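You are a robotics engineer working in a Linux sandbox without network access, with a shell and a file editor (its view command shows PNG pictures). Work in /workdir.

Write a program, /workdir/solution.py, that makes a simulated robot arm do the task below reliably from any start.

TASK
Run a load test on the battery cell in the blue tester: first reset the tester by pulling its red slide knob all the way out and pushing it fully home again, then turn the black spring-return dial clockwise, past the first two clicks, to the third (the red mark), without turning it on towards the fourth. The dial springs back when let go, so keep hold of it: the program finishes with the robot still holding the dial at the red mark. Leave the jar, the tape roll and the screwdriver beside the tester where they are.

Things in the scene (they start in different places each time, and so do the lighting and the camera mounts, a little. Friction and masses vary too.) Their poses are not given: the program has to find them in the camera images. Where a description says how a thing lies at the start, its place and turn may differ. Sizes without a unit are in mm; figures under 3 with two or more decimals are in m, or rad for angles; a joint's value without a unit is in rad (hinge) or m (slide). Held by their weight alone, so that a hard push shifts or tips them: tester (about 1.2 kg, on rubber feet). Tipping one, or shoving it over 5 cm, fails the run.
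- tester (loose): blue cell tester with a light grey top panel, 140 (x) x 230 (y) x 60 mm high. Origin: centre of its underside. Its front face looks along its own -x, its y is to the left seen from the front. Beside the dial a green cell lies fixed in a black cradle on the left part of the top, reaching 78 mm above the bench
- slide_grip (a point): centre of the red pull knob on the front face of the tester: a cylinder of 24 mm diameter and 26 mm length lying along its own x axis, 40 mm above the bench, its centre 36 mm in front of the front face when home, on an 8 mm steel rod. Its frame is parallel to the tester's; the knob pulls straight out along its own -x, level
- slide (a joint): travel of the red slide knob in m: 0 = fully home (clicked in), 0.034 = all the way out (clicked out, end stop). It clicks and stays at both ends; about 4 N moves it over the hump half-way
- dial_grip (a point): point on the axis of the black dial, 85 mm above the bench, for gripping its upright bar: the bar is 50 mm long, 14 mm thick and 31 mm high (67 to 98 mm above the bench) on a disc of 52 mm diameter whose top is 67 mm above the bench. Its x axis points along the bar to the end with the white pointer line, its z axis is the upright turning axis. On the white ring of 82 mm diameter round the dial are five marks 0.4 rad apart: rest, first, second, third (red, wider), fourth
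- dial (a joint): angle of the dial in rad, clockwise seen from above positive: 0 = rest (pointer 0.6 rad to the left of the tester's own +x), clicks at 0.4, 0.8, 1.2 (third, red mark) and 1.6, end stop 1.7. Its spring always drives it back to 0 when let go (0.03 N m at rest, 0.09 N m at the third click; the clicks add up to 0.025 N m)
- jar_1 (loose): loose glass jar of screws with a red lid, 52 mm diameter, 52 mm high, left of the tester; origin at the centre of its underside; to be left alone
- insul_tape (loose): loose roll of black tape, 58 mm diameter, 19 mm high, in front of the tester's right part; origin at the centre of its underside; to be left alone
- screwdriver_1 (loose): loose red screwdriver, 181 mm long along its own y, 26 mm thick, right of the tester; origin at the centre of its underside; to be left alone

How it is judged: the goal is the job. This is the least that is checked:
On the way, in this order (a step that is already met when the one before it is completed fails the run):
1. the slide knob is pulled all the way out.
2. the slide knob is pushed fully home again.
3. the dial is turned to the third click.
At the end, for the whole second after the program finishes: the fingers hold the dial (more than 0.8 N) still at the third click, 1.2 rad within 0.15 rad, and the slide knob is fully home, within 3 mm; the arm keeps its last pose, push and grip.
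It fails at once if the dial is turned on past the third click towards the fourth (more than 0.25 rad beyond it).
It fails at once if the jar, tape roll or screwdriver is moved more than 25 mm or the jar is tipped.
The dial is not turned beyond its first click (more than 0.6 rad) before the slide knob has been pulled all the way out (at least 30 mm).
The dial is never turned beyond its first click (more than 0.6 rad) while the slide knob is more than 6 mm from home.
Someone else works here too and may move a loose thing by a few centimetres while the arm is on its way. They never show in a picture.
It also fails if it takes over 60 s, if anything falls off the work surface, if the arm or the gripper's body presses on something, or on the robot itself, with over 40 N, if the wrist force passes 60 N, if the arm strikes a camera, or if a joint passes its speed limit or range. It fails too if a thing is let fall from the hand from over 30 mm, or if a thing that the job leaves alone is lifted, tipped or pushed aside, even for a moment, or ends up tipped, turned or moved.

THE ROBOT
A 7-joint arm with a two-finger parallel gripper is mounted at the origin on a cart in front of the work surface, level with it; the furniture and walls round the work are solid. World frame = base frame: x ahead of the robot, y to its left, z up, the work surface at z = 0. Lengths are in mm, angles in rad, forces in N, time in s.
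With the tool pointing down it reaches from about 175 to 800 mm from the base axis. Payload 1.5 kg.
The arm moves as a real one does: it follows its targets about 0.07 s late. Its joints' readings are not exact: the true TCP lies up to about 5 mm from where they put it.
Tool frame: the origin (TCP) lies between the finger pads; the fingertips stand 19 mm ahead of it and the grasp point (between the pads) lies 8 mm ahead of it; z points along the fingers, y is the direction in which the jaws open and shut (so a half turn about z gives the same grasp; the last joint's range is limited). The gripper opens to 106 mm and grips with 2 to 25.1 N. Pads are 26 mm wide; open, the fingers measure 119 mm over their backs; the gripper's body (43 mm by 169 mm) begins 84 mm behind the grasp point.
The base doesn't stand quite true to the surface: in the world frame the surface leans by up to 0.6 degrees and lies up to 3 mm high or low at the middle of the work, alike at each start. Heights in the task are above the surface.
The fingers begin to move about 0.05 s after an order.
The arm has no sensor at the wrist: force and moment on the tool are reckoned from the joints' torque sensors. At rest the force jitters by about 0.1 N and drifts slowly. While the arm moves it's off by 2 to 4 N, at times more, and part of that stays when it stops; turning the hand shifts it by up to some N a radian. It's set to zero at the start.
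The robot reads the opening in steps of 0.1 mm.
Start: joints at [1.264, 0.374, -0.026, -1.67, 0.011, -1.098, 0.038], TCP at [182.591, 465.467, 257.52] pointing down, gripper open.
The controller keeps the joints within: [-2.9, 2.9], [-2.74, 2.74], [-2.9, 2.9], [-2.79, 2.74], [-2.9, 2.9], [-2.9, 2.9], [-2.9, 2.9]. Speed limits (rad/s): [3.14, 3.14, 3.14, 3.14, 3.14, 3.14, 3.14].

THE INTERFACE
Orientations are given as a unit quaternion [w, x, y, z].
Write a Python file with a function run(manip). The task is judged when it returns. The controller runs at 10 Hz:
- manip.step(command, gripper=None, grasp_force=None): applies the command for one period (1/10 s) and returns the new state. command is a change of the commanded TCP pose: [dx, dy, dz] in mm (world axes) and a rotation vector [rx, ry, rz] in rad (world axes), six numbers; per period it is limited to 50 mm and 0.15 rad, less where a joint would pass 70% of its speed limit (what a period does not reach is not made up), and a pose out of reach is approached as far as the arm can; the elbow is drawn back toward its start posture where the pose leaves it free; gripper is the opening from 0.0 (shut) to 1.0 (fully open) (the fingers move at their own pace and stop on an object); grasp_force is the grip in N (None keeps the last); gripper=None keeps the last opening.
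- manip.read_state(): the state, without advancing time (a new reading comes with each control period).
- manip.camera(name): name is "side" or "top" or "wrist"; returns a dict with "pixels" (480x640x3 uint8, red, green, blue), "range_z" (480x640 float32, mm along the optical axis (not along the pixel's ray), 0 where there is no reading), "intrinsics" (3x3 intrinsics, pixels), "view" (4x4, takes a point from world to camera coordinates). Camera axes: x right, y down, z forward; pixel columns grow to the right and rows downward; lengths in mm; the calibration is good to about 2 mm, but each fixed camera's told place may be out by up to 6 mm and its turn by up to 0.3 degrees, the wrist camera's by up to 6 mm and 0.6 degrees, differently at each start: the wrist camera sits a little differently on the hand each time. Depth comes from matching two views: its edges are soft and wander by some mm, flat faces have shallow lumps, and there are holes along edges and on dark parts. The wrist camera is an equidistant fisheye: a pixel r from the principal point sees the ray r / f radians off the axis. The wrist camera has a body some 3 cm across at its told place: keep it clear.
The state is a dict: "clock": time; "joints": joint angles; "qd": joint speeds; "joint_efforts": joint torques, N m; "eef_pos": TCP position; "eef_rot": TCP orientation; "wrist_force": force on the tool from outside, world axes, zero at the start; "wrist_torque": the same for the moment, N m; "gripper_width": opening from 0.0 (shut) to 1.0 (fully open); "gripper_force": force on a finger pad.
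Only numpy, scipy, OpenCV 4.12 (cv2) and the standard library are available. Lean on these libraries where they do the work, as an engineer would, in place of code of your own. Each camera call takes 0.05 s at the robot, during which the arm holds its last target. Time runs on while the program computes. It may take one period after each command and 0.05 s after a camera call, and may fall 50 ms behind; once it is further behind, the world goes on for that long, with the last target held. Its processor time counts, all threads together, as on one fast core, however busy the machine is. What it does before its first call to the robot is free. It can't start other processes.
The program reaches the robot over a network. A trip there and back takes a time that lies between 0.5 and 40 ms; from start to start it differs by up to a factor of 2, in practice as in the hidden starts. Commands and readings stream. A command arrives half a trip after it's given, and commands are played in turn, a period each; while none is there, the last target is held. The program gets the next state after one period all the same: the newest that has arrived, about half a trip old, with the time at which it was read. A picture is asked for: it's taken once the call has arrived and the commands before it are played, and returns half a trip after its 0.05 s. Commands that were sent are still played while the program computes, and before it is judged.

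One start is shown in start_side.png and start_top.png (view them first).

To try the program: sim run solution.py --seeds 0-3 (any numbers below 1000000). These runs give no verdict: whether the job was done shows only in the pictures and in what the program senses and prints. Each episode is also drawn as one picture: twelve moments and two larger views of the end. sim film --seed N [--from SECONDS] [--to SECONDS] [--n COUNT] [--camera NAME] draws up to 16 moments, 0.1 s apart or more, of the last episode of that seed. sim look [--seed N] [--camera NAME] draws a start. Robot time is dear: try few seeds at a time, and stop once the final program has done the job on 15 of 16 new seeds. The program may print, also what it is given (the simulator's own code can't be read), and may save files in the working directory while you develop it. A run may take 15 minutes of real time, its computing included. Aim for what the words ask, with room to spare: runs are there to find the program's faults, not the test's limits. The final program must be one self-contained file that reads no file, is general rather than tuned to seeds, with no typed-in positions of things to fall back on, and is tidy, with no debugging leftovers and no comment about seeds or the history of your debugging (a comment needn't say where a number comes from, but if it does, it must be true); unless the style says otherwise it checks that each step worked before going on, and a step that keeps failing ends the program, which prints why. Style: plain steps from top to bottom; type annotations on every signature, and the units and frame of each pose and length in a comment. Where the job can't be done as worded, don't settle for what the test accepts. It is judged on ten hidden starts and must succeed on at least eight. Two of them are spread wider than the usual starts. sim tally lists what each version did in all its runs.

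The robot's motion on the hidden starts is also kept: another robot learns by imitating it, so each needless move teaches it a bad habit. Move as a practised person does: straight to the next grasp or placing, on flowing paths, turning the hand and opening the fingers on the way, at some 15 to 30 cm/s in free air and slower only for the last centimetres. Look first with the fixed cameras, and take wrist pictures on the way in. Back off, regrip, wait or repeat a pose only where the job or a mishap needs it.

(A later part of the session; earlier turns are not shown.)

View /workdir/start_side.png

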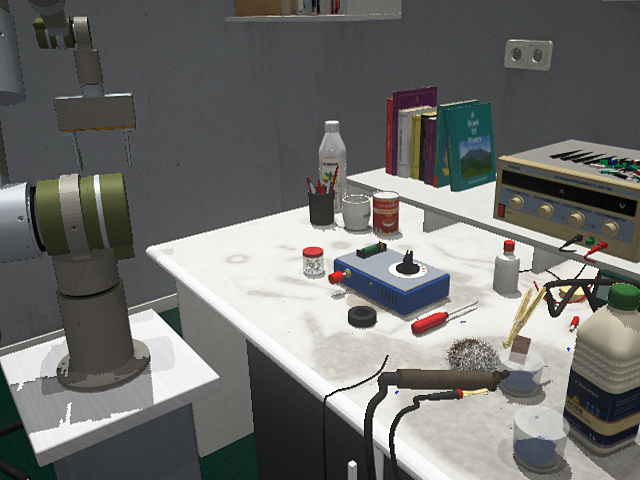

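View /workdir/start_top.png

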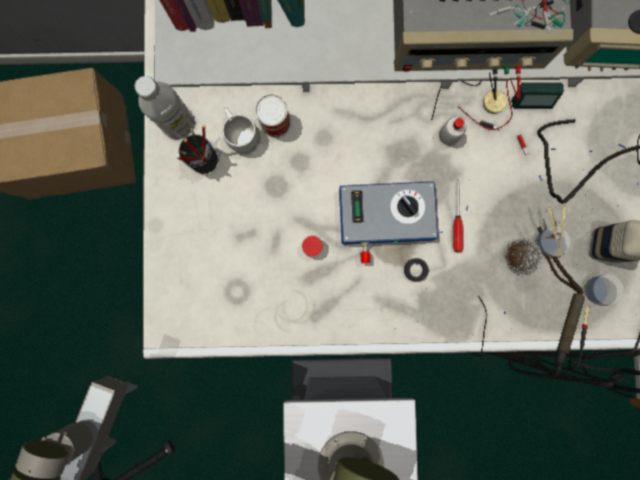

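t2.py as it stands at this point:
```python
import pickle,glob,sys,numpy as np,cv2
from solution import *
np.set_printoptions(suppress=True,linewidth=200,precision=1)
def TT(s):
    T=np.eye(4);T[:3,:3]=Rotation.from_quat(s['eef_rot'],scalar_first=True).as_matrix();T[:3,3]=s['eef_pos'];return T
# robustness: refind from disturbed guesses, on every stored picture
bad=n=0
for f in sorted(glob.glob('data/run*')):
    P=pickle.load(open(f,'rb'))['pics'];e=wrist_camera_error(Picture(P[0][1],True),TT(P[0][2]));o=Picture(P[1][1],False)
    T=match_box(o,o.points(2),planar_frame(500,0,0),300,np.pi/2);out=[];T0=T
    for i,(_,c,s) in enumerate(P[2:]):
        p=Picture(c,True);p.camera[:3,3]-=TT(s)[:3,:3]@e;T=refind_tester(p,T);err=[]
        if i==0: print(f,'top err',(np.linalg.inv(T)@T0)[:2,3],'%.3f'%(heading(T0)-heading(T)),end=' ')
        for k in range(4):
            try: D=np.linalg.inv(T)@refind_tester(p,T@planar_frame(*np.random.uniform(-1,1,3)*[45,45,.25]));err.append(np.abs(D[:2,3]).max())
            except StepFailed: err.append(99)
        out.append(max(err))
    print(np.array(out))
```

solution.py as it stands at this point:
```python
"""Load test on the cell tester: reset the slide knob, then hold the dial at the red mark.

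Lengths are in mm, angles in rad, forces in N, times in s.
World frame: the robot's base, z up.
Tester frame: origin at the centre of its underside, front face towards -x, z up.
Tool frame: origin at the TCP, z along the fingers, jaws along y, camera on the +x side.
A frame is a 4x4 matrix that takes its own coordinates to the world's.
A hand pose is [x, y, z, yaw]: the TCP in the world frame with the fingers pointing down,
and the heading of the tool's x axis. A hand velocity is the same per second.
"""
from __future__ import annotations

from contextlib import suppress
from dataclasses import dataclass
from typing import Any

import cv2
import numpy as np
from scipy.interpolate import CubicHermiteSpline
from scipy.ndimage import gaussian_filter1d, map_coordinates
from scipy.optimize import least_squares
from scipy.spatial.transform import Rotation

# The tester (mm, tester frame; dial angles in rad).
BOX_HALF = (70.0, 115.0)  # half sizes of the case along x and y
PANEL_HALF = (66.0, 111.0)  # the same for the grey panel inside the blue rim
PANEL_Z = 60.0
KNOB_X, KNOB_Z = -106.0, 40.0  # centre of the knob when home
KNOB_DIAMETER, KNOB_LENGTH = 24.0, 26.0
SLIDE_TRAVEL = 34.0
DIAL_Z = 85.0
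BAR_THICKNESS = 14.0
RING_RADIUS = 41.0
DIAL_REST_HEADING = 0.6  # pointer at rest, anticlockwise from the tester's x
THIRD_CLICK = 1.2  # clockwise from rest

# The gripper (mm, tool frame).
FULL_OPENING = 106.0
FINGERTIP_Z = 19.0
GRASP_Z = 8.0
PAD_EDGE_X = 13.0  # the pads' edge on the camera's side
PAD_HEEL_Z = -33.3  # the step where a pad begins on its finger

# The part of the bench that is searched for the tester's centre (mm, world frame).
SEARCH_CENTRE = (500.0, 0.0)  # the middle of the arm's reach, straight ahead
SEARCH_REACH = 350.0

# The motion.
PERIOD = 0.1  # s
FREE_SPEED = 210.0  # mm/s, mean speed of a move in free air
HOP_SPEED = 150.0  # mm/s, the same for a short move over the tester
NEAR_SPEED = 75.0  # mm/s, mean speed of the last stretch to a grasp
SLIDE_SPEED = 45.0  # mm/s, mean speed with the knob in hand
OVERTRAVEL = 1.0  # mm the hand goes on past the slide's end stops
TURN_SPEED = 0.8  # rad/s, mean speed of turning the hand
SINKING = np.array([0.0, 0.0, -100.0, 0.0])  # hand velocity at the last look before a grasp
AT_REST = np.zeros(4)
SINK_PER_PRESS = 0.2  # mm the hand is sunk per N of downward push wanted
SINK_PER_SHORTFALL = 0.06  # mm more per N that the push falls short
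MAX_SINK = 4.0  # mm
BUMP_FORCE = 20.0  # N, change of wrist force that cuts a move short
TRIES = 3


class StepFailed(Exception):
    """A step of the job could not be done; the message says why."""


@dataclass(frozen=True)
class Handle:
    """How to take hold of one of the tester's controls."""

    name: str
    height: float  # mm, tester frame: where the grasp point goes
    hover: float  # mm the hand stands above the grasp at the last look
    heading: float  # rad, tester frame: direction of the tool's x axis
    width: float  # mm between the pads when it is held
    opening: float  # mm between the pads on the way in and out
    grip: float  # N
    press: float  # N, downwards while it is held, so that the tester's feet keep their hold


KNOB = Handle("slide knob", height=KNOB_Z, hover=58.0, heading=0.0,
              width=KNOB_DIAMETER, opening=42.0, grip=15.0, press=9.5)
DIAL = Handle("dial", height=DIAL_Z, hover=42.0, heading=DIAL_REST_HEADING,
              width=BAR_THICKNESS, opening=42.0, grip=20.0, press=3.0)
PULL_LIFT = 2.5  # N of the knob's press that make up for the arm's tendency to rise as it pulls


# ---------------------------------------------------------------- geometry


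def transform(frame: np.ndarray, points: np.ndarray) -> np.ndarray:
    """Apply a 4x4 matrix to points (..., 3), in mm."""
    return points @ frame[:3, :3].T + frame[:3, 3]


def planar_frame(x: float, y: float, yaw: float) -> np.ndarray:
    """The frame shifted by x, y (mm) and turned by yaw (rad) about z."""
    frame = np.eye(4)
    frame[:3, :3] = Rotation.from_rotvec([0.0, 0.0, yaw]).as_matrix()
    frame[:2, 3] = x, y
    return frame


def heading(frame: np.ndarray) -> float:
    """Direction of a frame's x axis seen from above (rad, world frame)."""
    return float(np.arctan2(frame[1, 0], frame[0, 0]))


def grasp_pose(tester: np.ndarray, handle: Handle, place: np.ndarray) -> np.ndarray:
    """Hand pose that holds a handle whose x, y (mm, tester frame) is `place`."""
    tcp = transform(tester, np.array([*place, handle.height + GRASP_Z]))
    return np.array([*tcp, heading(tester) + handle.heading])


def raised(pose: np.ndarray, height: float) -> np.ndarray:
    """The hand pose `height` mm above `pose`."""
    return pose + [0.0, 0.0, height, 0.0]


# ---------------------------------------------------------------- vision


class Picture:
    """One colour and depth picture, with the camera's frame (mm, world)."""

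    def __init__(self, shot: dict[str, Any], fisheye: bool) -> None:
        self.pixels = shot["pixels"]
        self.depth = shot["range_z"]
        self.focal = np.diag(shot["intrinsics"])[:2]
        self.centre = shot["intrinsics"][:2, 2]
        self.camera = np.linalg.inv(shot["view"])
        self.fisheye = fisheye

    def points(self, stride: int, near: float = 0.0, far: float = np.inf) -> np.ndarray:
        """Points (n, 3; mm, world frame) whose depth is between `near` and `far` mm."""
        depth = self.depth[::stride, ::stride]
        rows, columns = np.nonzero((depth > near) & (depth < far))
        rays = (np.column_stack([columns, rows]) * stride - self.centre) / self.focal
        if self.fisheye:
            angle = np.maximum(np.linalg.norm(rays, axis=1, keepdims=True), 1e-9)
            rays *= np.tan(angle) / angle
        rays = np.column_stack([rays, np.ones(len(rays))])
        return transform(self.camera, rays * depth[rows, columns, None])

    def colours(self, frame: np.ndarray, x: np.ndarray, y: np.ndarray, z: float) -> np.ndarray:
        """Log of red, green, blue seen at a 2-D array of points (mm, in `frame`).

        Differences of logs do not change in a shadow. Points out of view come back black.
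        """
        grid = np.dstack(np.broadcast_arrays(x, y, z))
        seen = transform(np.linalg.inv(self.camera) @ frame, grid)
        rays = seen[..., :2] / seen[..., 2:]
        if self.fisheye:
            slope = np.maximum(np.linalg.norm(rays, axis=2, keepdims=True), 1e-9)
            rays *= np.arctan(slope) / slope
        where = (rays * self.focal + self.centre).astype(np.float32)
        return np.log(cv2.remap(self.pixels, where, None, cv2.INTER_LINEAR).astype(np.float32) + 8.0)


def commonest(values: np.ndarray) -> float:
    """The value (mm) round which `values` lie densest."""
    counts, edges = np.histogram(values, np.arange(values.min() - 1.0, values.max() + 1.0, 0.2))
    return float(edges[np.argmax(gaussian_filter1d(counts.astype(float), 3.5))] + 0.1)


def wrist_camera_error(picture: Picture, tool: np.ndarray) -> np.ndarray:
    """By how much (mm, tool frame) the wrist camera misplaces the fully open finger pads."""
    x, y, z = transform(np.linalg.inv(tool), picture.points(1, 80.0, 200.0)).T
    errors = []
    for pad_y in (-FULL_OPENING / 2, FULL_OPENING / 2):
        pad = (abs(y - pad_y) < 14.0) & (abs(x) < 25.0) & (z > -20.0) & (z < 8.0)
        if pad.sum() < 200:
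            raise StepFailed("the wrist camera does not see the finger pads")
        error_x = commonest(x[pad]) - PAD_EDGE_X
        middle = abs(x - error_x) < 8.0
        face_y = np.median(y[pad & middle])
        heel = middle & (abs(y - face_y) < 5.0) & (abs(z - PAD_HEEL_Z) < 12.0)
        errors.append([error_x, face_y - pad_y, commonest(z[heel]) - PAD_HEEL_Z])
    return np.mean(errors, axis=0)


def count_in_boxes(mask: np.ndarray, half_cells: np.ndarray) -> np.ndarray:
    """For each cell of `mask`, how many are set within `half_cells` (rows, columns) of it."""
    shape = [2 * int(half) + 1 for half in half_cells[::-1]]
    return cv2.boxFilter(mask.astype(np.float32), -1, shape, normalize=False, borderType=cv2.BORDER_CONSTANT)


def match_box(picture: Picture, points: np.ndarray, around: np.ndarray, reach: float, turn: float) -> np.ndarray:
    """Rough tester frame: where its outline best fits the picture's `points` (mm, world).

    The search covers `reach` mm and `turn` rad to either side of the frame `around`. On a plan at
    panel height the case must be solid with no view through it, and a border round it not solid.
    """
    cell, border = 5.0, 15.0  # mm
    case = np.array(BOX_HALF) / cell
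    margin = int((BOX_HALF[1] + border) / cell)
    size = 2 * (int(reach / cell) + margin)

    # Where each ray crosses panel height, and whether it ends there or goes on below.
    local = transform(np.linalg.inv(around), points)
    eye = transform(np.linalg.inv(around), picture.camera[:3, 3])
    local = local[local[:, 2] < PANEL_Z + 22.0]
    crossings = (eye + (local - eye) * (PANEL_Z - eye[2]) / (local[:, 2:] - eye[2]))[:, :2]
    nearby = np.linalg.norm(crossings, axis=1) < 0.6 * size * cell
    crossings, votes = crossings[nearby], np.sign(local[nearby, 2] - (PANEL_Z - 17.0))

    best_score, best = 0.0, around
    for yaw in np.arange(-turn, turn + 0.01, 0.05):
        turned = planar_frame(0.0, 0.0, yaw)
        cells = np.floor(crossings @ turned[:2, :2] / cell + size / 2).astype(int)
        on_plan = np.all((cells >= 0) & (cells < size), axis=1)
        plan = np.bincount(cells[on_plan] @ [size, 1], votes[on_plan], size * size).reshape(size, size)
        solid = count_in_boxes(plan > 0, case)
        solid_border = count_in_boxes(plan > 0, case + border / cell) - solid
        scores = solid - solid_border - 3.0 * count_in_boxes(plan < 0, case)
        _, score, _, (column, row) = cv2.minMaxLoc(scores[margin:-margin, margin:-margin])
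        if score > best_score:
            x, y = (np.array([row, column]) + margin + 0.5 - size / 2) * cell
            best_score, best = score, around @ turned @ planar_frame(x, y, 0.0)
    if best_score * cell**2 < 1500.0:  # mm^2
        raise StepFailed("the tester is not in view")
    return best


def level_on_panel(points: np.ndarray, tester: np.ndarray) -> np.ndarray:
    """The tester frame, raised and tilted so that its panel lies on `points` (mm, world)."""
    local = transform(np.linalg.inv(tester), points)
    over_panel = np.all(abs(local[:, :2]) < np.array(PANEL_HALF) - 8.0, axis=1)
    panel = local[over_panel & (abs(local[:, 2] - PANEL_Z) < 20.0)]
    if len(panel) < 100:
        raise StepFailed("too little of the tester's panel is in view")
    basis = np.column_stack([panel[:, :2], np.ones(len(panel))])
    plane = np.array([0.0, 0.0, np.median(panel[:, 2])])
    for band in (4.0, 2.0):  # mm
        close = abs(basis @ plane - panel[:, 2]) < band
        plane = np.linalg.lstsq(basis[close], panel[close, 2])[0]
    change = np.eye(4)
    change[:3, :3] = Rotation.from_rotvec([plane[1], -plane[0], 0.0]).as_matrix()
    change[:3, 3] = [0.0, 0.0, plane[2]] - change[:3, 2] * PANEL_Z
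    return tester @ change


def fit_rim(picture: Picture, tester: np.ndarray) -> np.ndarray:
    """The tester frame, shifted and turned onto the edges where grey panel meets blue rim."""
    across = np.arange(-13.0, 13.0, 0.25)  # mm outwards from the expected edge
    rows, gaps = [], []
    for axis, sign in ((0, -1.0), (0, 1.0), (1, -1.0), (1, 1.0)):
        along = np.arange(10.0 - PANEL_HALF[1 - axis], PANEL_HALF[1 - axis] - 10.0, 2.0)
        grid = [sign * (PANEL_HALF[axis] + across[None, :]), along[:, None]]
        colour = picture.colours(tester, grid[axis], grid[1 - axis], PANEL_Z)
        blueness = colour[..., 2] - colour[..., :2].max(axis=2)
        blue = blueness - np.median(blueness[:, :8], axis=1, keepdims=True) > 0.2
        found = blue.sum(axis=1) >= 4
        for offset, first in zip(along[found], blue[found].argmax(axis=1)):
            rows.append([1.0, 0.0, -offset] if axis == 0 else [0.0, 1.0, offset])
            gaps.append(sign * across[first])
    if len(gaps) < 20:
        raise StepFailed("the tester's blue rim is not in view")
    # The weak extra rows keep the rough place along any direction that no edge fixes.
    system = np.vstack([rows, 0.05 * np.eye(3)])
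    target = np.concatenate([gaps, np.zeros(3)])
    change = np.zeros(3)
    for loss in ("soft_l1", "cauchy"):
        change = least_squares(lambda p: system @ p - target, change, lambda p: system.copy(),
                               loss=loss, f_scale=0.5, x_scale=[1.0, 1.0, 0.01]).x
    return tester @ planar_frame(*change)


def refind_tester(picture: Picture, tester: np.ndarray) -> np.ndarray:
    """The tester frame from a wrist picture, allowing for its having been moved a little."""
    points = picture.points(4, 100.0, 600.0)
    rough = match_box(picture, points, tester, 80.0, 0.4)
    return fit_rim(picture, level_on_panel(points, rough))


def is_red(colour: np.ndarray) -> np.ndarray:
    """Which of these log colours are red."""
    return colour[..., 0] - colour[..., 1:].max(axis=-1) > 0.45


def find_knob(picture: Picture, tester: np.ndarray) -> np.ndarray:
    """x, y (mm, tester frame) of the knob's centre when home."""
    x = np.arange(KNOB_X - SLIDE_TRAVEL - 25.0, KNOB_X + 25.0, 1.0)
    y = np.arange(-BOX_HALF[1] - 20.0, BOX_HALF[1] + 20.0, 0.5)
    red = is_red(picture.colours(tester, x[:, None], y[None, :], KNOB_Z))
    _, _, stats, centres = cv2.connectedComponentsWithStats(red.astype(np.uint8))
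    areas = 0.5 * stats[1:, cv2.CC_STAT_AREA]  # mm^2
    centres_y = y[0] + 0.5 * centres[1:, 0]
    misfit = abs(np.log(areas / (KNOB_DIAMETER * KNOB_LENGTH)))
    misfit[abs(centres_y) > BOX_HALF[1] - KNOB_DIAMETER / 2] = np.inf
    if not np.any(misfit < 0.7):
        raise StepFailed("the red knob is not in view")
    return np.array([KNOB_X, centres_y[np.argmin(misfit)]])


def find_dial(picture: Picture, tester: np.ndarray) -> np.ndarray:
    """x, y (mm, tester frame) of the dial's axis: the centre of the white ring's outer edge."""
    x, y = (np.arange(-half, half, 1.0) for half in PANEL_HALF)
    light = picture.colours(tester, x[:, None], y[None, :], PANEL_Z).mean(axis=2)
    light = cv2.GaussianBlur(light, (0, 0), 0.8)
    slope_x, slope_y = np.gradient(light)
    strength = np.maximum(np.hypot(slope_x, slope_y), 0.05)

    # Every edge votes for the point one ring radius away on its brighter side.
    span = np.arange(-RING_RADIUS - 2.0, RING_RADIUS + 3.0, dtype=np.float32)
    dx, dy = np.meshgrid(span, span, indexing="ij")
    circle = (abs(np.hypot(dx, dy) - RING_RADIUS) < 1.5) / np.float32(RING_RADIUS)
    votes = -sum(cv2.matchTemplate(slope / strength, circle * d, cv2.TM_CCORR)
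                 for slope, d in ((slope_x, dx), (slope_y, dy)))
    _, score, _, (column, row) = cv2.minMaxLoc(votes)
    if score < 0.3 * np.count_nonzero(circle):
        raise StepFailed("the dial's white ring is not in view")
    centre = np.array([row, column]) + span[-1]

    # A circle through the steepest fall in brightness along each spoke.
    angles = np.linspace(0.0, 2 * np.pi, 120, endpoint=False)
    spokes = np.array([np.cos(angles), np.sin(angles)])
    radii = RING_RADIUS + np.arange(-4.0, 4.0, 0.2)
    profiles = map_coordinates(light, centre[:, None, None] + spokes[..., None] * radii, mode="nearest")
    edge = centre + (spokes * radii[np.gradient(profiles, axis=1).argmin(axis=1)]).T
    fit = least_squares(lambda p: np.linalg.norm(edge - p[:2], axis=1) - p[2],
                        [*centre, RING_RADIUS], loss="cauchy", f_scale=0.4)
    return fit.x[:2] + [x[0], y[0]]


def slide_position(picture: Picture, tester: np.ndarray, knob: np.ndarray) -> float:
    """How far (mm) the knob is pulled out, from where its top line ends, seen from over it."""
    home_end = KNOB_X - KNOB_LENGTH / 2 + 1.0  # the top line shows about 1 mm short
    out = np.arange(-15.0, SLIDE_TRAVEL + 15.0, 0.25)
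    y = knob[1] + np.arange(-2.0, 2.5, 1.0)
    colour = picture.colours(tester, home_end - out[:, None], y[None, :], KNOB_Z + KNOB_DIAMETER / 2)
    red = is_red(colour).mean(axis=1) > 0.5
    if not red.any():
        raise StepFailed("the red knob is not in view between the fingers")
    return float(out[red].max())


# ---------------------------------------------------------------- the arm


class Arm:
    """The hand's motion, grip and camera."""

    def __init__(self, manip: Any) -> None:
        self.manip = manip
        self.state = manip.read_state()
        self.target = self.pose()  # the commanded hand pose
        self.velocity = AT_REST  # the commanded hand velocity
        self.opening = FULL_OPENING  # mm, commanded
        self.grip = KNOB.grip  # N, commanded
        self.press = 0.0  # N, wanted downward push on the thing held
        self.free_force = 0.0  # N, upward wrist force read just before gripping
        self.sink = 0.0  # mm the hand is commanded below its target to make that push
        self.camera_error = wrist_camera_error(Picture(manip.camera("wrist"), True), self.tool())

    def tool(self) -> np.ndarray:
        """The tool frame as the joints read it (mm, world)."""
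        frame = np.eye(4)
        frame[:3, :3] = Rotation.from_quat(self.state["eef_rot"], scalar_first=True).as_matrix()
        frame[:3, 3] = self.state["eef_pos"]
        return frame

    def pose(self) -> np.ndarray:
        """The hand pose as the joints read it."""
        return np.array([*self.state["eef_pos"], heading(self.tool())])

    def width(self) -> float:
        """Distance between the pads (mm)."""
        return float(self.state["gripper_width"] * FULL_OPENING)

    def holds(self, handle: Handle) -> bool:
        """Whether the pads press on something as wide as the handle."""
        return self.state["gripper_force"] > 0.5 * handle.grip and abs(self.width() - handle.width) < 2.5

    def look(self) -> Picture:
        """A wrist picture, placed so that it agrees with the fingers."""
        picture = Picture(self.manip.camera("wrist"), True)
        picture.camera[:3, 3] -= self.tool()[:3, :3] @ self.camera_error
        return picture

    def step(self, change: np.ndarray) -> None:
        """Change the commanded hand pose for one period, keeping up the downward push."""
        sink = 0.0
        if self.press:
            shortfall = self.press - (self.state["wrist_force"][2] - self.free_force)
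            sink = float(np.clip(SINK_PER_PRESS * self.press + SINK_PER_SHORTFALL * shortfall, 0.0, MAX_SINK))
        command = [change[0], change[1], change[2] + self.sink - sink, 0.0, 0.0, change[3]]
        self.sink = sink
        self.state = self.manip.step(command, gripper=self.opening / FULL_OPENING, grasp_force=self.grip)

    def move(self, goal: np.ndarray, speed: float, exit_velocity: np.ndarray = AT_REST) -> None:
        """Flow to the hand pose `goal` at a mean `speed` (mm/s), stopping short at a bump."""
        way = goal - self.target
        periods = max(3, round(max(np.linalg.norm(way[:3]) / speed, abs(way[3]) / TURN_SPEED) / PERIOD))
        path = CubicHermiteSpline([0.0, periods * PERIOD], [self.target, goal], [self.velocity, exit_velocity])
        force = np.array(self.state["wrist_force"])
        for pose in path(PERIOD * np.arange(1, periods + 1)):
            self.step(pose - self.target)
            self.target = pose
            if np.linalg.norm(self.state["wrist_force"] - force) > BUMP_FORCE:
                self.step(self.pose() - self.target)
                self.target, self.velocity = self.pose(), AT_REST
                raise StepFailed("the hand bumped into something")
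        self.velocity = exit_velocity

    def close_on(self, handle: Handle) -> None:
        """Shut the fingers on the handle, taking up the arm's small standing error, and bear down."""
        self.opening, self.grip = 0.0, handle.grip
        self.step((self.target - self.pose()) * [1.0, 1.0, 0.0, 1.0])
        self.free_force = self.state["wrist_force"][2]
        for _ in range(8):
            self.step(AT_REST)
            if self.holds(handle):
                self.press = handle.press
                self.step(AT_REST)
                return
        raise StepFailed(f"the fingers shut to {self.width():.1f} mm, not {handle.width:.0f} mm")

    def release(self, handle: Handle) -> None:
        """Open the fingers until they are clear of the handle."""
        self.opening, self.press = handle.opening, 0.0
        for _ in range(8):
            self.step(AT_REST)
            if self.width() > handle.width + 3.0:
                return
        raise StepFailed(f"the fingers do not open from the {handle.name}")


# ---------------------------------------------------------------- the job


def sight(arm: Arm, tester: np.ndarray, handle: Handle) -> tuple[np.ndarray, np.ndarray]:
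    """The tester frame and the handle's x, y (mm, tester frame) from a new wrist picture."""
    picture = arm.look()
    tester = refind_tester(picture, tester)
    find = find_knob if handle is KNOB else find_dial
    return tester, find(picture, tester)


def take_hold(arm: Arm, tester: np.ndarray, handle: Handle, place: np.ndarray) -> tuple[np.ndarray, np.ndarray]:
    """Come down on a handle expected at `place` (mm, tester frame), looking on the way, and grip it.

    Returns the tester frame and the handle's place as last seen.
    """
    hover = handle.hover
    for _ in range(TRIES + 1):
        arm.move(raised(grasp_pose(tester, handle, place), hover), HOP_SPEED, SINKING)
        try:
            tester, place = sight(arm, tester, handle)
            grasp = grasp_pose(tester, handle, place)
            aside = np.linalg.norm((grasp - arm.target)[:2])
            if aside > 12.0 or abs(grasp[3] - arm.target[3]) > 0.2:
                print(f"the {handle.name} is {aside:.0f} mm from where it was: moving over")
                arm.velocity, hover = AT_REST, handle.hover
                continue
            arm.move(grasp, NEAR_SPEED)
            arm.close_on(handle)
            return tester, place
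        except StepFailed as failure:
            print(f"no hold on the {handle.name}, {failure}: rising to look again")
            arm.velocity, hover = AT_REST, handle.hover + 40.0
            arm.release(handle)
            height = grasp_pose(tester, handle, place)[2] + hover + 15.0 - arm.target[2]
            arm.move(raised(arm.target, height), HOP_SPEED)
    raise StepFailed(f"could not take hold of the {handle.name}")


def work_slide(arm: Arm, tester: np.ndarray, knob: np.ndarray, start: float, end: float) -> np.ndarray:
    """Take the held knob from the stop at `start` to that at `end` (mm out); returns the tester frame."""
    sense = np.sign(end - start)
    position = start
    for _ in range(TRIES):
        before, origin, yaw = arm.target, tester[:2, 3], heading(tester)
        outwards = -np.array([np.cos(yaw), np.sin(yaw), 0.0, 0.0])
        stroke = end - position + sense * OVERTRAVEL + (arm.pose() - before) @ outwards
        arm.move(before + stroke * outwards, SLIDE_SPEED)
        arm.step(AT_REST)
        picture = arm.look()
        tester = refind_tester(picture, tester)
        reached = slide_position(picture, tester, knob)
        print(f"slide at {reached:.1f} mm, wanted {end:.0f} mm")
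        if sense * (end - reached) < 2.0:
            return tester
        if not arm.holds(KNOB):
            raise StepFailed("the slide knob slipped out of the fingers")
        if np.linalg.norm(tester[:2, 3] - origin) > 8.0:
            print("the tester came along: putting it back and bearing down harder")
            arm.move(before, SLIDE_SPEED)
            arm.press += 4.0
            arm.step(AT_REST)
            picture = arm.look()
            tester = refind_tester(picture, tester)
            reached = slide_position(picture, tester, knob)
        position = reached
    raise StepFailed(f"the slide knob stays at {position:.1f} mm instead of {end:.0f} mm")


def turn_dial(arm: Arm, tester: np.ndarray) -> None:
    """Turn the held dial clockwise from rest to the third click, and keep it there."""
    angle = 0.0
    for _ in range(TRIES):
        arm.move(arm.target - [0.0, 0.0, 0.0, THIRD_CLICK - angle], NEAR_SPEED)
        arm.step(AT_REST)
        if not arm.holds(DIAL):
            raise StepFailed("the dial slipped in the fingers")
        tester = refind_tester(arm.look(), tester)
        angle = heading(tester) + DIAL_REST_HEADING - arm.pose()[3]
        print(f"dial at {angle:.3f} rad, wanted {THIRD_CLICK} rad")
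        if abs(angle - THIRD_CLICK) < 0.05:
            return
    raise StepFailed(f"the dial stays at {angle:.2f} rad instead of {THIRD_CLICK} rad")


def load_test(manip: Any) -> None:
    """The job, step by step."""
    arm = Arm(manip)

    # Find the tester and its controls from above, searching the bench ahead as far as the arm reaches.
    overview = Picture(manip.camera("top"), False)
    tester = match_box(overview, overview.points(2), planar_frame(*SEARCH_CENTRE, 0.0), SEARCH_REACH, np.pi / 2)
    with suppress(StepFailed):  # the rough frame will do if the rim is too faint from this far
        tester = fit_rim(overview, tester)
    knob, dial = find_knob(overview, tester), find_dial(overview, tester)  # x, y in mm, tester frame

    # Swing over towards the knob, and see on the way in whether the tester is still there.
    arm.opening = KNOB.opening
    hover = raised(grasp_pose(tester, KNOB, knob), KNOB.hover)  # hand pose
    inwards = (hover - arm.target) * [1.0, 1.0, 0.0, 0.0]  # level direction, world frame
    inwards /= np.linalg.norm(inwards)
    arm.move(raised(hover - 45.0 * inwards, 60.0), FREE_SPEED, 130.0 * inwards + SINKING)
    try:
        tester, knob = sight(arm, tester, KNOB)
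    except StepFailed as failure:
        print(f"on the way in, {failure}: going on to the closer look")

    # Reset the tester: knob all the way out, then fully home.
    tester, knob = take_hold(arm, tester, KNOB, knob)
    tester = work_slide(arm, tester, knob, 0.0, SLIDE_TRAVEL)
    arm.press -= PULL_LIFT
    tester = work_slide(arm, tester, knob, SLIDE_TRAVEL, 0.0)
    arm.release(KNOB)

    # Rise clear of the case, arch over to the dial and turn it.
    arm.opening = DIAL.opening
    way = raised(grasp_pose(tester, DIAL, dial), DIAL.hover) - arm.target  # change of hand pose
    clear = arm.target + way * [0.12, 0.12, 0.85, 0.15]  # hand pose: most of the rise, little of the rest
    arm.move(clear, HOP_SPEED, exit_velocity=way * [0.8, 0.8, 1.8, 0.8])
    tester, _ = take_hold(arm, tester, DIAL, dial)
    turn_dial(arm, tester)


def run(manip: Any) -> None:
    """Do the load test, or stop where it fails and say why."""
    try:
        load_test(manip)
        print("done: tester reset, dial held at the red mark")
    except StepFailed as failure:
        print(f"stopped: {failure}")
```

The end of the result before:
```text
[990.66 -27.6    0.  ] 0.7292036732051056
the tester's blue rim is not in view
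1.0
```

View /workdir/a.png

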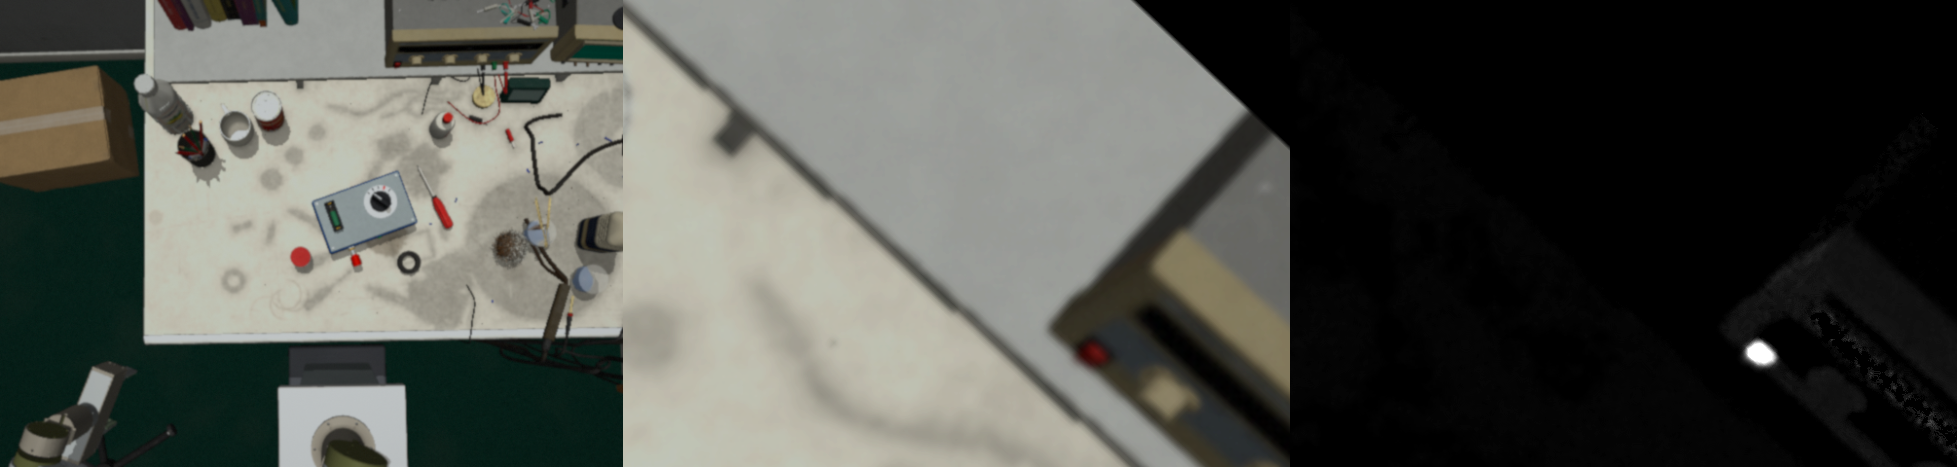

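```bash
cd /workdir; python3 - <<'E'
s=open('/workdir/solution.py').read()
def rep(a,b):
    global s
    assert s.count(a)==1,a
    s=s.replace(a,b)
rep("FINGERTIP_Z = 19.0\n","")
rep("SEARCH_REACH = 350.0","SEARCH_REACH = 320.0  # radius")
rep('''    margin = int((BOX_HALF[1] + border) / cell)
    size = 2 * (int(reach / cell) + margin)
''','''    radius = reach + np.hypot(*BOX_HALF) + 2 * border  # mm: takes in the border round any candidate
    size = 2 * int(radius / cell + 1)
    middles = (np.arange(size) + 0.5 - size / 2) * cell  # mm
    in_reach = (np.hypot(middles[:, None], middles) < reach).astype(np.uint8)
''')
rep("< 0.6 * size * cell","< radius")
rep('''        on_plan = np.all((cells >= 0) & (cells < size), axis=1)
        plan = np.bincount(cells[on_plan] @ [size, 1], votes[on_plan], size * size)''','''        plan = np.bincount(cells @ [size, 1], votes, size * size)''')
rep("cv2.minMaxLoc(scores[margin:-margin, margin:-margin])","cv2.minMaxLoc(scores, in_reach)")
rep('''            x, y = (np.array([row, column]) + margin + 0.5 - size / 2) * cell
            best_score, best = score, around @ turned @ planar_frame(x, y, 0.0)''','''            best_score, best = score, around @ turned @ planar_frame(middles[row], middles[column], 0.0)''')
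rep("tester, 80.0, 0.4)","tester, 90.0, 0.4)")
open('/workdir/solution.py','w').write(s)
E
cat > t5.py <<'E'
import pickle,glob,numpy as np,cv2
src=open('solution.py').read().replace("    if best_score * cell**2","    print('%5d'%best_score,end=' ')\n    if best_score * cell**2")
import types,sys;m=types.ModuleType('m');sys.modules['m']=m;exec(src,m.__dict__);globals().update({k:v for k,v in m.__dict__.items() if k[0]!='_'})
np.set_printoptions(suppress=True,precision=1);seen=set()
for f in sorted(glob.glob('data/cap*')+glob.glob('data/run*')):
    d=pickle.load(open(f,'rb'));c=d['top'] if 'top' in d else d['pics'][1][1]
    k=c['view'].round(0).tobytes()
    if k in seen: continue
    seen.add(k);o=Picture(c,False);P=o.points(2);A=planar_frame(500,0,0);T=match_box(o,P,A,320,np.pi/2)
    L=transform(np.linalg.inv(T),P);Q=P.copy();Q[(abs(L[:,0])<85)&(abs(L[:,1])<130),2]=0
    try: match_box(o,Q,A,320,np.pi/2)
    except StepFailed: pass
    T=fit_rim(o,T);print(T[:2,3],'%.2f'%heading(T),find_knob(o,T),find_dial(o,T))
E
python3 t5.py; sed -i 's/,300,np.pi/,320,np.pi/' t2.py; python3 t2.py | cut -d' ' -f2- 
```

```text
  804     0 [642.3 -55. ] -0.58 [-106.    61.9] [ 11.2 -43.2]
  930     0 [625.4   9.9] -0.02 [-106.    61.5] [ 10.7 -44. ]
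  719     0 [594.3  62.3] 0.01 [-106.   60.] [ 10.7 -45.6]
  896     0 [640.1 -75.5] -0.48 [-106.    60.4] [ 11.  -44.4]
  571     0 [556.6  33.6] -0.29 [-106.    59.9] [ 10.5 -44.3]
  679     0 [629.1 124.7] -0.44 [-106.    60.1] [ 10.4 -45. ]
    0 top err [-5.4  1.8] 0.009 [0.2 0.1 0.2 0.2]
top err [ 3.3 -2.1] 0.003 [0.1 0.1 0.1 0.1]
top err [3.6 9.1] 0.012 [0.2 0.2 0.1 0.2 0.1 0.2]
top err [-5.4  1.8] 0.009 [0.1 0.1 0.4 0.2 0.2 0.1 0.2 0.5 0.1 0.1 0.4 0.3 0.1]
top err [3.6 9.1] 0.012 [0.1 0.2 0.1 0.6 0.1 0.2 0.2 0.2 0.2 0.2 0.2 0.2 0.2]
top err [-5.5  1.8] 0.009 [0.2 0.1 0.1 0.3 3.1 0.3 0.1]
top err [ 3.4 -2.1] 0.004 [0.1 0.2 0.2 0.2 3.7 0.2 0. ]
top err [3.4 9.1] 0.012 [0.3 0.1 0.1 0.4 1.  0.1 0.2]
top err [-2.1 -3.3] 0.006 [0.1 0.2 0.2 0.2]
top err [ -0.6 -10. ] 0.002 [0.1 0.1 0.1 0.3 3.3 0.1 0.2]
top err [2.9 0.5] 0.012 [0.3 0.1 0.2 0.1 2.4 0.1 0.1]
top err [ 3.6 -6.8] 0.046 [0.1 0.1 0.1 0.3 2.6 0.2 0.3]
top err [ 5.1 -1.2] -0.006 [0.2 0.2 0.2 0.2 5.2 0.1 0.2]
top err [ 1.8 -3.2] 0.019 [0.3 0.2 0.2 0.3 5.7 0.2 0.2]
top err [-2.3 -4.9] -0.020 [0.1 0.1 0.2 0.1 2.7 0.1 0.1]
top err [ 4.7 -6.2] -0.031 [0.2 0.2 0.2 0.3 0.2 2.8 0.1 0.1]
top err [-2.1 -3.3] 0.006 [0.2 0.2 0.1 0.1 0.2 0.2 2.7 0.2 0.1]
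top err [-5.5  1.8] 0.008 [0.1 0.2 0.2 0.1 0.2 0.2 0.2 0.1]
top err [-2.3 -4.9] -0.020 [0.1 0.1 0.1 0.1 0.2 0.2 2.6 0.2 0.1]
top err [-5.5  1.8] 0.008 [0.2 0.1 0.2 0.1 2.7 0.2 0.1]
top err [-5.5  1.8] 0.008 [0.1 0.1 0.1 0.2 2.7 0.1 0.2]
top err [ 4.7 -6.2] -0.031 [0.2 0.1 0.2 0.1 1.4 0.1 0.1]
Traceback (most recent call last):
  File "/workdir/t5.py", line 9, in <module>
    seen.add(k);o=Picture(c,False);P=o.points(2);A=planar_frame(500,0,0);T=match_box(o,P,A,320,np.pi/2)
                                                                           ~~~~~~~~~^^^^^^^^^^^^^^^^^^^
  File "<string>", line 223, in match_box
m.StepFailed: the tester is not in view
```

```bash
cd /workdir; cat > t6.py <<'E'
import pickle,glob,numpy as np,cv2
from solution import *
np.set_printoptions(suppress=True,precision=1);ims=[];seen=set()
for f in sorted(glob.glob('data/cap*'))[::-1]+sorted(glob.glob('data/run*')):
    d=pickle.load(open(f,'rb'));c=d['top'] if 'top' in d else d['pics'][1][1]
    k=c['view'].round(0).tobytes()
    if k in seen: continue
    seen.add(k);o=Picture(c,False);P=o.points(1);m=np.hypot(P[:,0]-550,P[:,1])<280;z=P[m,2]
    b=np.median(z);t=z[(z>b+40)&(z<b+80)];print(f,'bench',np.percentile(z[z<b+25],[5,50,95]),'panel',np.percentile(t,[5,50,95]),(c['range_z']==0).mean().round(3))
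    Z=np.zeros((480,640));Z[c['range_z']>0]=P[:,2]+25
    ims.append(cv2.applyColorMap(np.clip(Z*2,0,255).astype('u1'),cv2.COLORMAP_JET)[40:360,140:540])
cv2.imwrite('a.png',np.hstack(ims[:4]))
E
python3 t6.py
```

View /workdir/a.png

```text
data/cap_1799222035654.pkl bench [-21.4 -14.2  -5. ] panel [34.6 46.1 55.6] 0.106
data/cap_1799220425758.pkl bench [-10.1  -3.5   5.1] panel [44.7 57.  67. ] 0.096
data/cap_1799220425626.pkl bench [-8.  -1.9  6.6] panel [45.  58.4 67.7] 0.096
data/cap_1799220411731.pkl bench [-2.3  4.2 13. ] panel [51.9 64.9 75. ] 0.059
data/cap_1799220411627.pkl bench [-3.7  2.6 11.4] panel [50.  62.7 72.2] 0.062
data/cap_1799220411567.pkl bench [ 3.8 10.3 19.2] panel [57.1 70.7 79.4] 0.062
data/cap_1799220411197.pkl bench [-2.3  4.8 14.2] panel [51.8 64.6 74.2] 0.064
data/run_1799221354753.pkl bench [ 0.3  7.2 15.7] panel [55.  66.1 77.5] 0.094
data/run_1799221387082.pkl bench [-0.9  6.  14.5] panel [53.8 65.1 75.6] 0.107
data/run_1799221398799.pkl bench [-11.4  -4.7   4.7] panel [42.7 56.4 66.4] 0.061
data/run_1799221405891.pkl bench [ 2.8  8.9 16.9] panel [58.1 68.7 79.1] 0.087
data/run_1799221410763.pkl bench [-7.9 -1.4  7.5] panel [46.4 59.2 70. ] 0.069
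```

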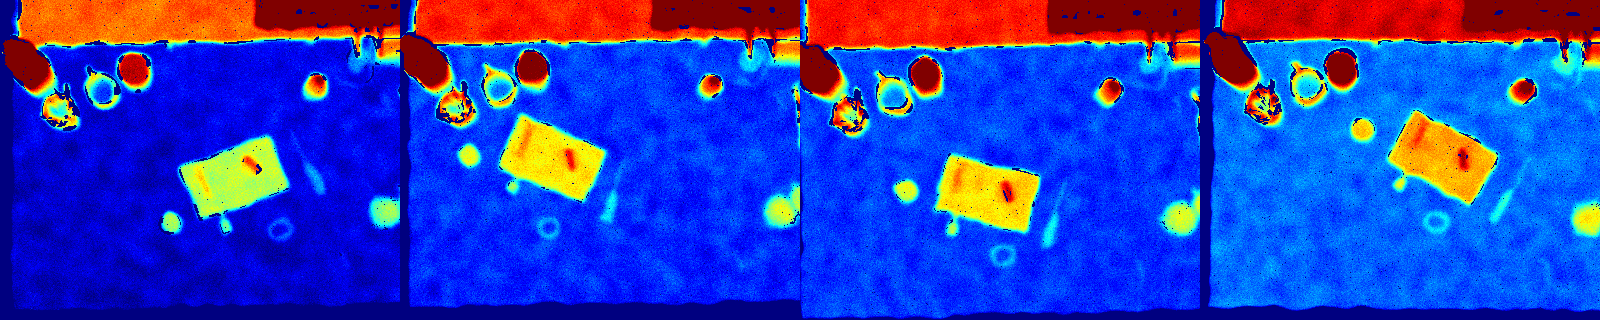

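```bash
cd /workdir; python3 - <<'E'
s=open('/workdir/solution.py').read()
def rep(a,b):
    global s
    assert s.count(a)==1,a
    s=s.replace(a,b)
a=s.index("    tester = match_box(overview");b=s.index("    knob, dial = find_knob(overview")
s=s[:a]+"    tester = find_tester(overview)\n"+s[b:]
rep("def refind_tester(",'''def find_tester(overview: Picture) -> np.ndarray:
    """The tester frame from the top camera's picture."""
    points = overview.points(2)
    searched = np.linalg.norm(points[:, :2] - SEARCH_CENTRE, axis=1) < SEARCH_REACH
    bench = points[searched & (abs(points[:, 2]) < 35.0), 2]
    points[:, 2] -= np.median(bench)  # this far off, depth can be out by a centimetre or more
    tester = match_box(overview, points, planar_frame(*SEARCH_CENTRE, 0.0), SEARCH_REACH, np.pi / 2)
    with suppress(StepFailed):  # the rough frame will do if the rim is too faint from this far
        tester = fit_rim(overview, tester)
    return tester


def refind_tester(''')
open('/workdir/solution.py','w').write(s)
t=open('t5.py').read().replace("P=o.points(2);","P=o.points(2);P[:,2]-=np.median(P[(np.hypot(P[:,0]-500,P[:,1])<320)&(abs(P[:,2])<35),2]);").replace("T=fit_rim(o,T);","T=find_tester(o);");open('t5.py','w').write(t)
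E
python3 t5.py; sim run solution.py --seeds 107 | grep -v drawn;  sim run solution.py --seeds 200-207 | grep -v drawn
```

```text
  708     0   708 [642.3 -55. ] -0.58 [-106.    61.9] [ 11.2 -43.2]
  701     0   701 [625.4   9.9] -0.02 [-106.    61.5] [ 10.7 -44. ]
  629     0   629 [594.3  62.4] 0.01 [-106.   60.] [ 10.6 -45.7]
  790     0   790 [640.1 -75.5] -0.48 [-106.    60.4] [ 11.  -44.4]
  620     0   620 [557.1  35.9] -0.29 [-106.    57.6] [ 10.7 -46.6]
  785     0   785 [629.1 124.7] -0.44 [-106.    60.1] [ 10.4 -45. ]
  899     0   899 [583.1 -68.6] 0.33 [-106.    59.1] [ 11.4 -46.1]
  781     0   781 [556.2  82.2] 0.08 [-106.    66.4] [  8.  -44.5]
  709     0   709 [560.8  33.7] -0.22 [-106.   61.] [ 11.1 -44. ]
  654     0   654 [585.4  52.4] -0.25 [-106.    61.1] [ 10.7 -44.4]
  832     0   832 [629.  164.2] 0.35 [-106.    60.6] [ 11.3 -44.4]
  604     0   604 [595.9  75.4] 0.70 [-106.    59.3] [ 11.4 -46.8]
seed 107: ran (11.86 s, 0.05 s of it while the program computed)
  peaks (forces smoothed over 0.04 s; joint_speed as a share of its limit): {'wrist_N': 10.69, 'joint_speed': 0.33}
  printed:
    slide at 33.2 mm, wanted 34 mm
    slide at 0.2 mm, wanted 0 mm
    dial at 1.196 rad, wanted 1.2 rad
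    done: tester reset, dial held at the red mark
1 run
seed 200: ran (11.21 s)
  peaks (forces smoothed over 0.04 s; joint_speed as a share of its limit): {'wrist_N': 10.27, 'joint_speed': 0.33}
  printed:
    slide at 33.5 mm, wanted 34 mm
    slide at 0.5 mm, wanted 0 mm
    dial at 1.195 rad, wanted 1.2 rad
    done: tester reset, dial held at the red mark
seed 201: ran (11.51 s)
  peaks (forces smoothed over 0.04 s; joint_speed as a share of its limit): {'wrist_N': 10.58, 'joint_speed': 0.33}
  printed:
    slide at 33.5 mm, wanted 34 mm
    slide at 0.5 mm, wanted 0 mm
    dial at 1.199 rad, wanted 1.2 rad
    done: tester reset, dial held at the red mark
seed 202: ran (11.11 s)
  peaks (forces smoothed over 0.04 s; joint_speed as a share of its limit): {'wrist_N': 10.76, 'joint_speed': 0.33}
  printed:
    slide at 33.0 mm, wanted 34 mm
    slide at 0.2 mm, wanted 0 mm
    dial at 1.196 rad, wanted 1.2 rad
    done: tester reset, dial held at the red mark
seed 203: ran (11.01 s)
  peaks (forces smoothed over 0.04 s; joint_speed as a share of its limit): {'wrist_N': 11.97, 'joint_speed': 0.32}
  printed:
    slide at 33.2 mm, wanted 34 mm
    slide at 0.2 mm, wanted 0 mm
    dial at 1.196 rad, wanted 1.2 rad
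    done: tester reset, dial held at the red mark
seed 204: ran (11.11 s)
  peaks (forces smoothed over 0.04 s; joint_speed as a share of its limit): {'wrist_N': 10.15, 'joint_speed': 0.33}
  printed:
    slide at 33.8 mm, wanted 34 mm
    slide at 0.8 mm, wanted 0 mm
    dial at 1.196 rad, wanted 1.2 rad
    done: tester reset, dial held at the red mark
seed 205: ran (11.41 s)
  peaks (forces smoothed over 0.04 s; joint_speed as a share of its limit): {'wrist_N': 10.94, 'joint_speed': 0.33}
  printed:
    slide at 33.2 mm, wanted 34 mm
    slide at 0.8 mm, wanted 0 mm
    dial at 1.197 rad, wanted 1.2 rad
    done: tester reset, dial held at the red mark
seed 206: ran (11.71 s)
  peaks (forces smoothed over 0.04 s; joint_speed as a share of its limit): {'wrist_N': 9.68, 'joint_speed': 0.33}
  printed:
    slide at 33.2 mm, wanted 34 mm
    slide at 1.2 mm, wanted 0 mm
    dial at 1.195 rad, wanted 1.2 rad
    done: tester reset, dial held at the red mark
seed 207: ran (11.81 s)
  peaks (forces smoothed over 0.04 s; joint_speed as a share of its limit): {'wrist_N': 10.26, 'joint_speed': 0.34}
  printed:
    slide at 33.2 mm, wanted 34 mm
    slide at 0.5 mm, wanted 0 mm
    dial at 1.198 rad, wanted 1.2 rad
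    done: tester reset, dial held at the red mark
8 run
```

```bash
cd /workdir; sim run solution.py --seeds 208-215 | grep -v drawn; python3 - <<'E'
import cv2,glob,numpy as np
ims=[]
for s in range(200,216):
    im=cv2.imread(sorted(glob.glob(f'pics/film_*_{s}.png'))[-1]);w=im[740:1060,170:490];t=im[770:1010,760:1060]
    x=np.hstack([cv2.resize(w,(240,240)),t]);cv2.putText(x,str(s),(2,18),0,.7,(0,0,255),2);ims.append(x)
cv2.imwrite('a.png',np.vstack([np.hstack(ims[i:i+4]) for i in range(0,16,4)]))
E
sim tally
```

View /workdir/a.png

```text
seed 208: ran (11.51 s)
  peaks (forces smoothed over 0.04 s; joint_speed as a share of its limit): {'wrist_N': 10.91, 'joint_speed': 0.33}
  printed:
    slide at 34.0 mm, wanted 34 mm
    slide at 1.2 mm, wanted 0 mm
    dial at 1.198 rad, wanted 1.2 rad
    done: tester reset, dial held at the red mark
seed 209: ran (11.51 s)
  peaks (forces smoothed over 0.04 s; joint_speed as a share of its limit): {'wrist_N': 11.12, 'joint_speed': 0.33}
  printed:
    slide at 33.8 mm, wanted 34 mm
    slide at 0.2 mm, wanted 0 mm
    dial at 1.197 rad, wanted 1.2 rad
    done: tester reset, dial held at the red mark
seed 210: ran (10.91 s)
  peaks (forces smoothed over 0.04 s; joint_speed as a share of its limit): {'wrist_N': 9.96, 'joint_speed': 0.33}
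  printed:
    slide at 34.2 mm, wanted 34 mm
    slide at 1.0 mm, wanted 0 mm
    dial at 1.195 rad, wanted 1.2 rad
    done: tester reset, dial held at the red mark
seed 211: ran (11.31 s)
  peaks (forces smoothed over 0.04 s; joint_speed as a share of its limit): {'wrist_N': 10.73, 'joint_speed': 0.32}
  printed:
    slide at 33.5 mm, wanted 34 mm
    slide at 0.2 mm, wanted 0 mm
    dial at 1.196 rad, wanted 1.2 rad
    done: tester reset, dial held at the red mark
seed 212: ran (11.66 s, 0.05 s of it while the program computed)
  peaks (forces smoothed over 0.04 s; joint_speed as a share of its limit): {'wrist_N': 10.87, 'joint_speed': 0.33}
  printed:
    slide at 32.8 mm, wanted 34 mm
    slide at 0.5 mm, wanted 0 mm
    dial at 1.195 rad, wanted 1.2 rad
    done: tester reset, dial held at the red mark
seed 213: ran (10.81 s)
  peaks (forces smoothed over 0.04 s; joint_speed as a share of its limit): {'wrist_N': 10.88, 'joint_speed': 0.33}
  printed:
    slide at 33.0 mm, wanted 34 mm
    slide at 0.5 mm, wanted 0 mm
    dial at 1.196 rad, wanted 1.2 rad
    done: tester reset, dial held at the red mark
seed 214: ran (11.21 s)
  peaks (forces smoothed over 0.04 s; joint_speed as a share of its limit): {'wrist_N': 12.19, 'joint_speed': 0.33}
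  printed:
    slide at 33.0 mm, wanted 34 mm
    slide at 0.0 mm, wanted 0 mm
    dial at 1.197 rad, wanted 1.2 rad
    done: tester reset, dial held at the red mark
seed 215: ran (11.61 s)
  peaks (forces smoothed over 0.04 s; joint_speed as a share of its limit): {'wrist_N': 10.93, 'joint_speed': 0.32}
  printed:
    slide at 33.8 mm, wanted 34 mm
    slide at 1.0 mm, wanted 0 mm
    dial at 1.197 rad, wanted 1.2 rad
    done: tester reset, dial held at the red mark
8 run
versions 1-1: 7 runs
version 2, cap2.py: 3 runs, on seeds 0-2; peak wrist force 10 N, highest fall 0 mm, largest shift of a thing to be left alone 0 mm
version 3, dev.py: 3 runs, on seeds 0-2; peak wrist force 7 N, highest fall 0 mm, largest shift of a thing to be left alone 26 mm
version 4, dev.py: 2 runs, on seeds 1-2; peak wrist force 11 N, highest fall 0 mm, largest shift of a thing to be left alone 0 mm
version 5, dev.py: 3 runs, on seeds 0-2; peak wrist force 9 N, highest fall 0 mm, largest shift of a thing to be left alone 0 mm
version 6, dev.py: 8 runs, on seeds 3-10; peak wrist force 11 N, highest fall 0 mm, largest shift of a thing to be left alone 0 mm
version 7, dev.py: 1 runs, on seeds 4; peak wrist force 11 N, highest fall 0 mm, largest shift of a thing to be left alone 0 mm
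version 8, dev.py: 1 runs, on seeds 1; peak wrist force 16 N, highest fall 0 mm, largest shift of a thing to be left alone 0 mm
version 9, dev.py: 1 runs, on seeds 8; peak wrist force 27 N, highest fall 0 mm, largest shift of a thing to be left alone 0 mm
version 10, dev.py: 1 runs, on seeds 1; peak wrist force 6 N, highest fall 0 mm, largest shift of a thing to be left alone 0 mm
version 11, dev.py: 2 runs, on seeds 1,9; peak wrist force 12 N, highest fall 0 mm, largest shift of a thing to be left alone 0 mm
version 12, solution.py: 8 runs, on seeds 100-107; peak wrist force 12 N, highest fall 0 mm, largest shift of a thing to be left alone 0 mm
version 13, solution.py as it stands: 17 runs, on seeds 107,200-215; peak wrist force 12 N, highest fall 0 mm, largest shift of a thing to be left alone 0 mm
```

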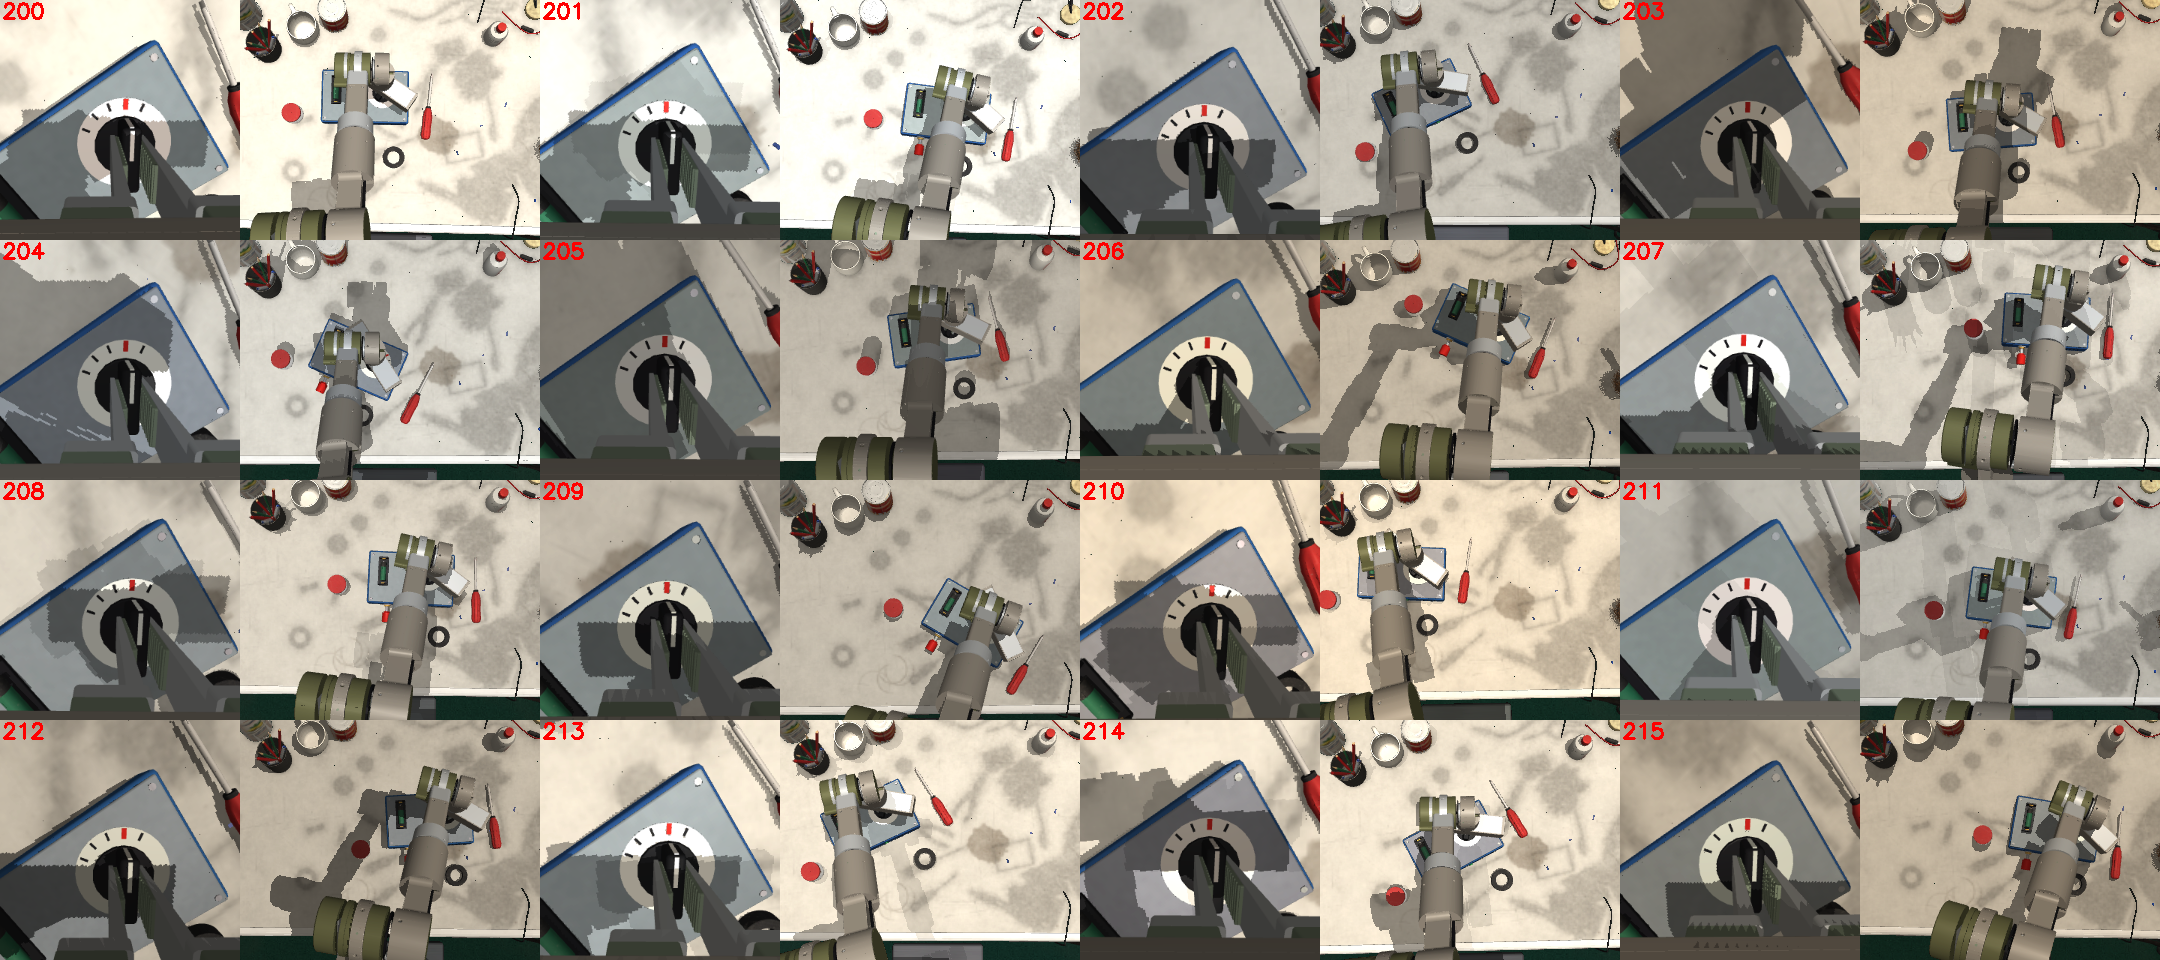

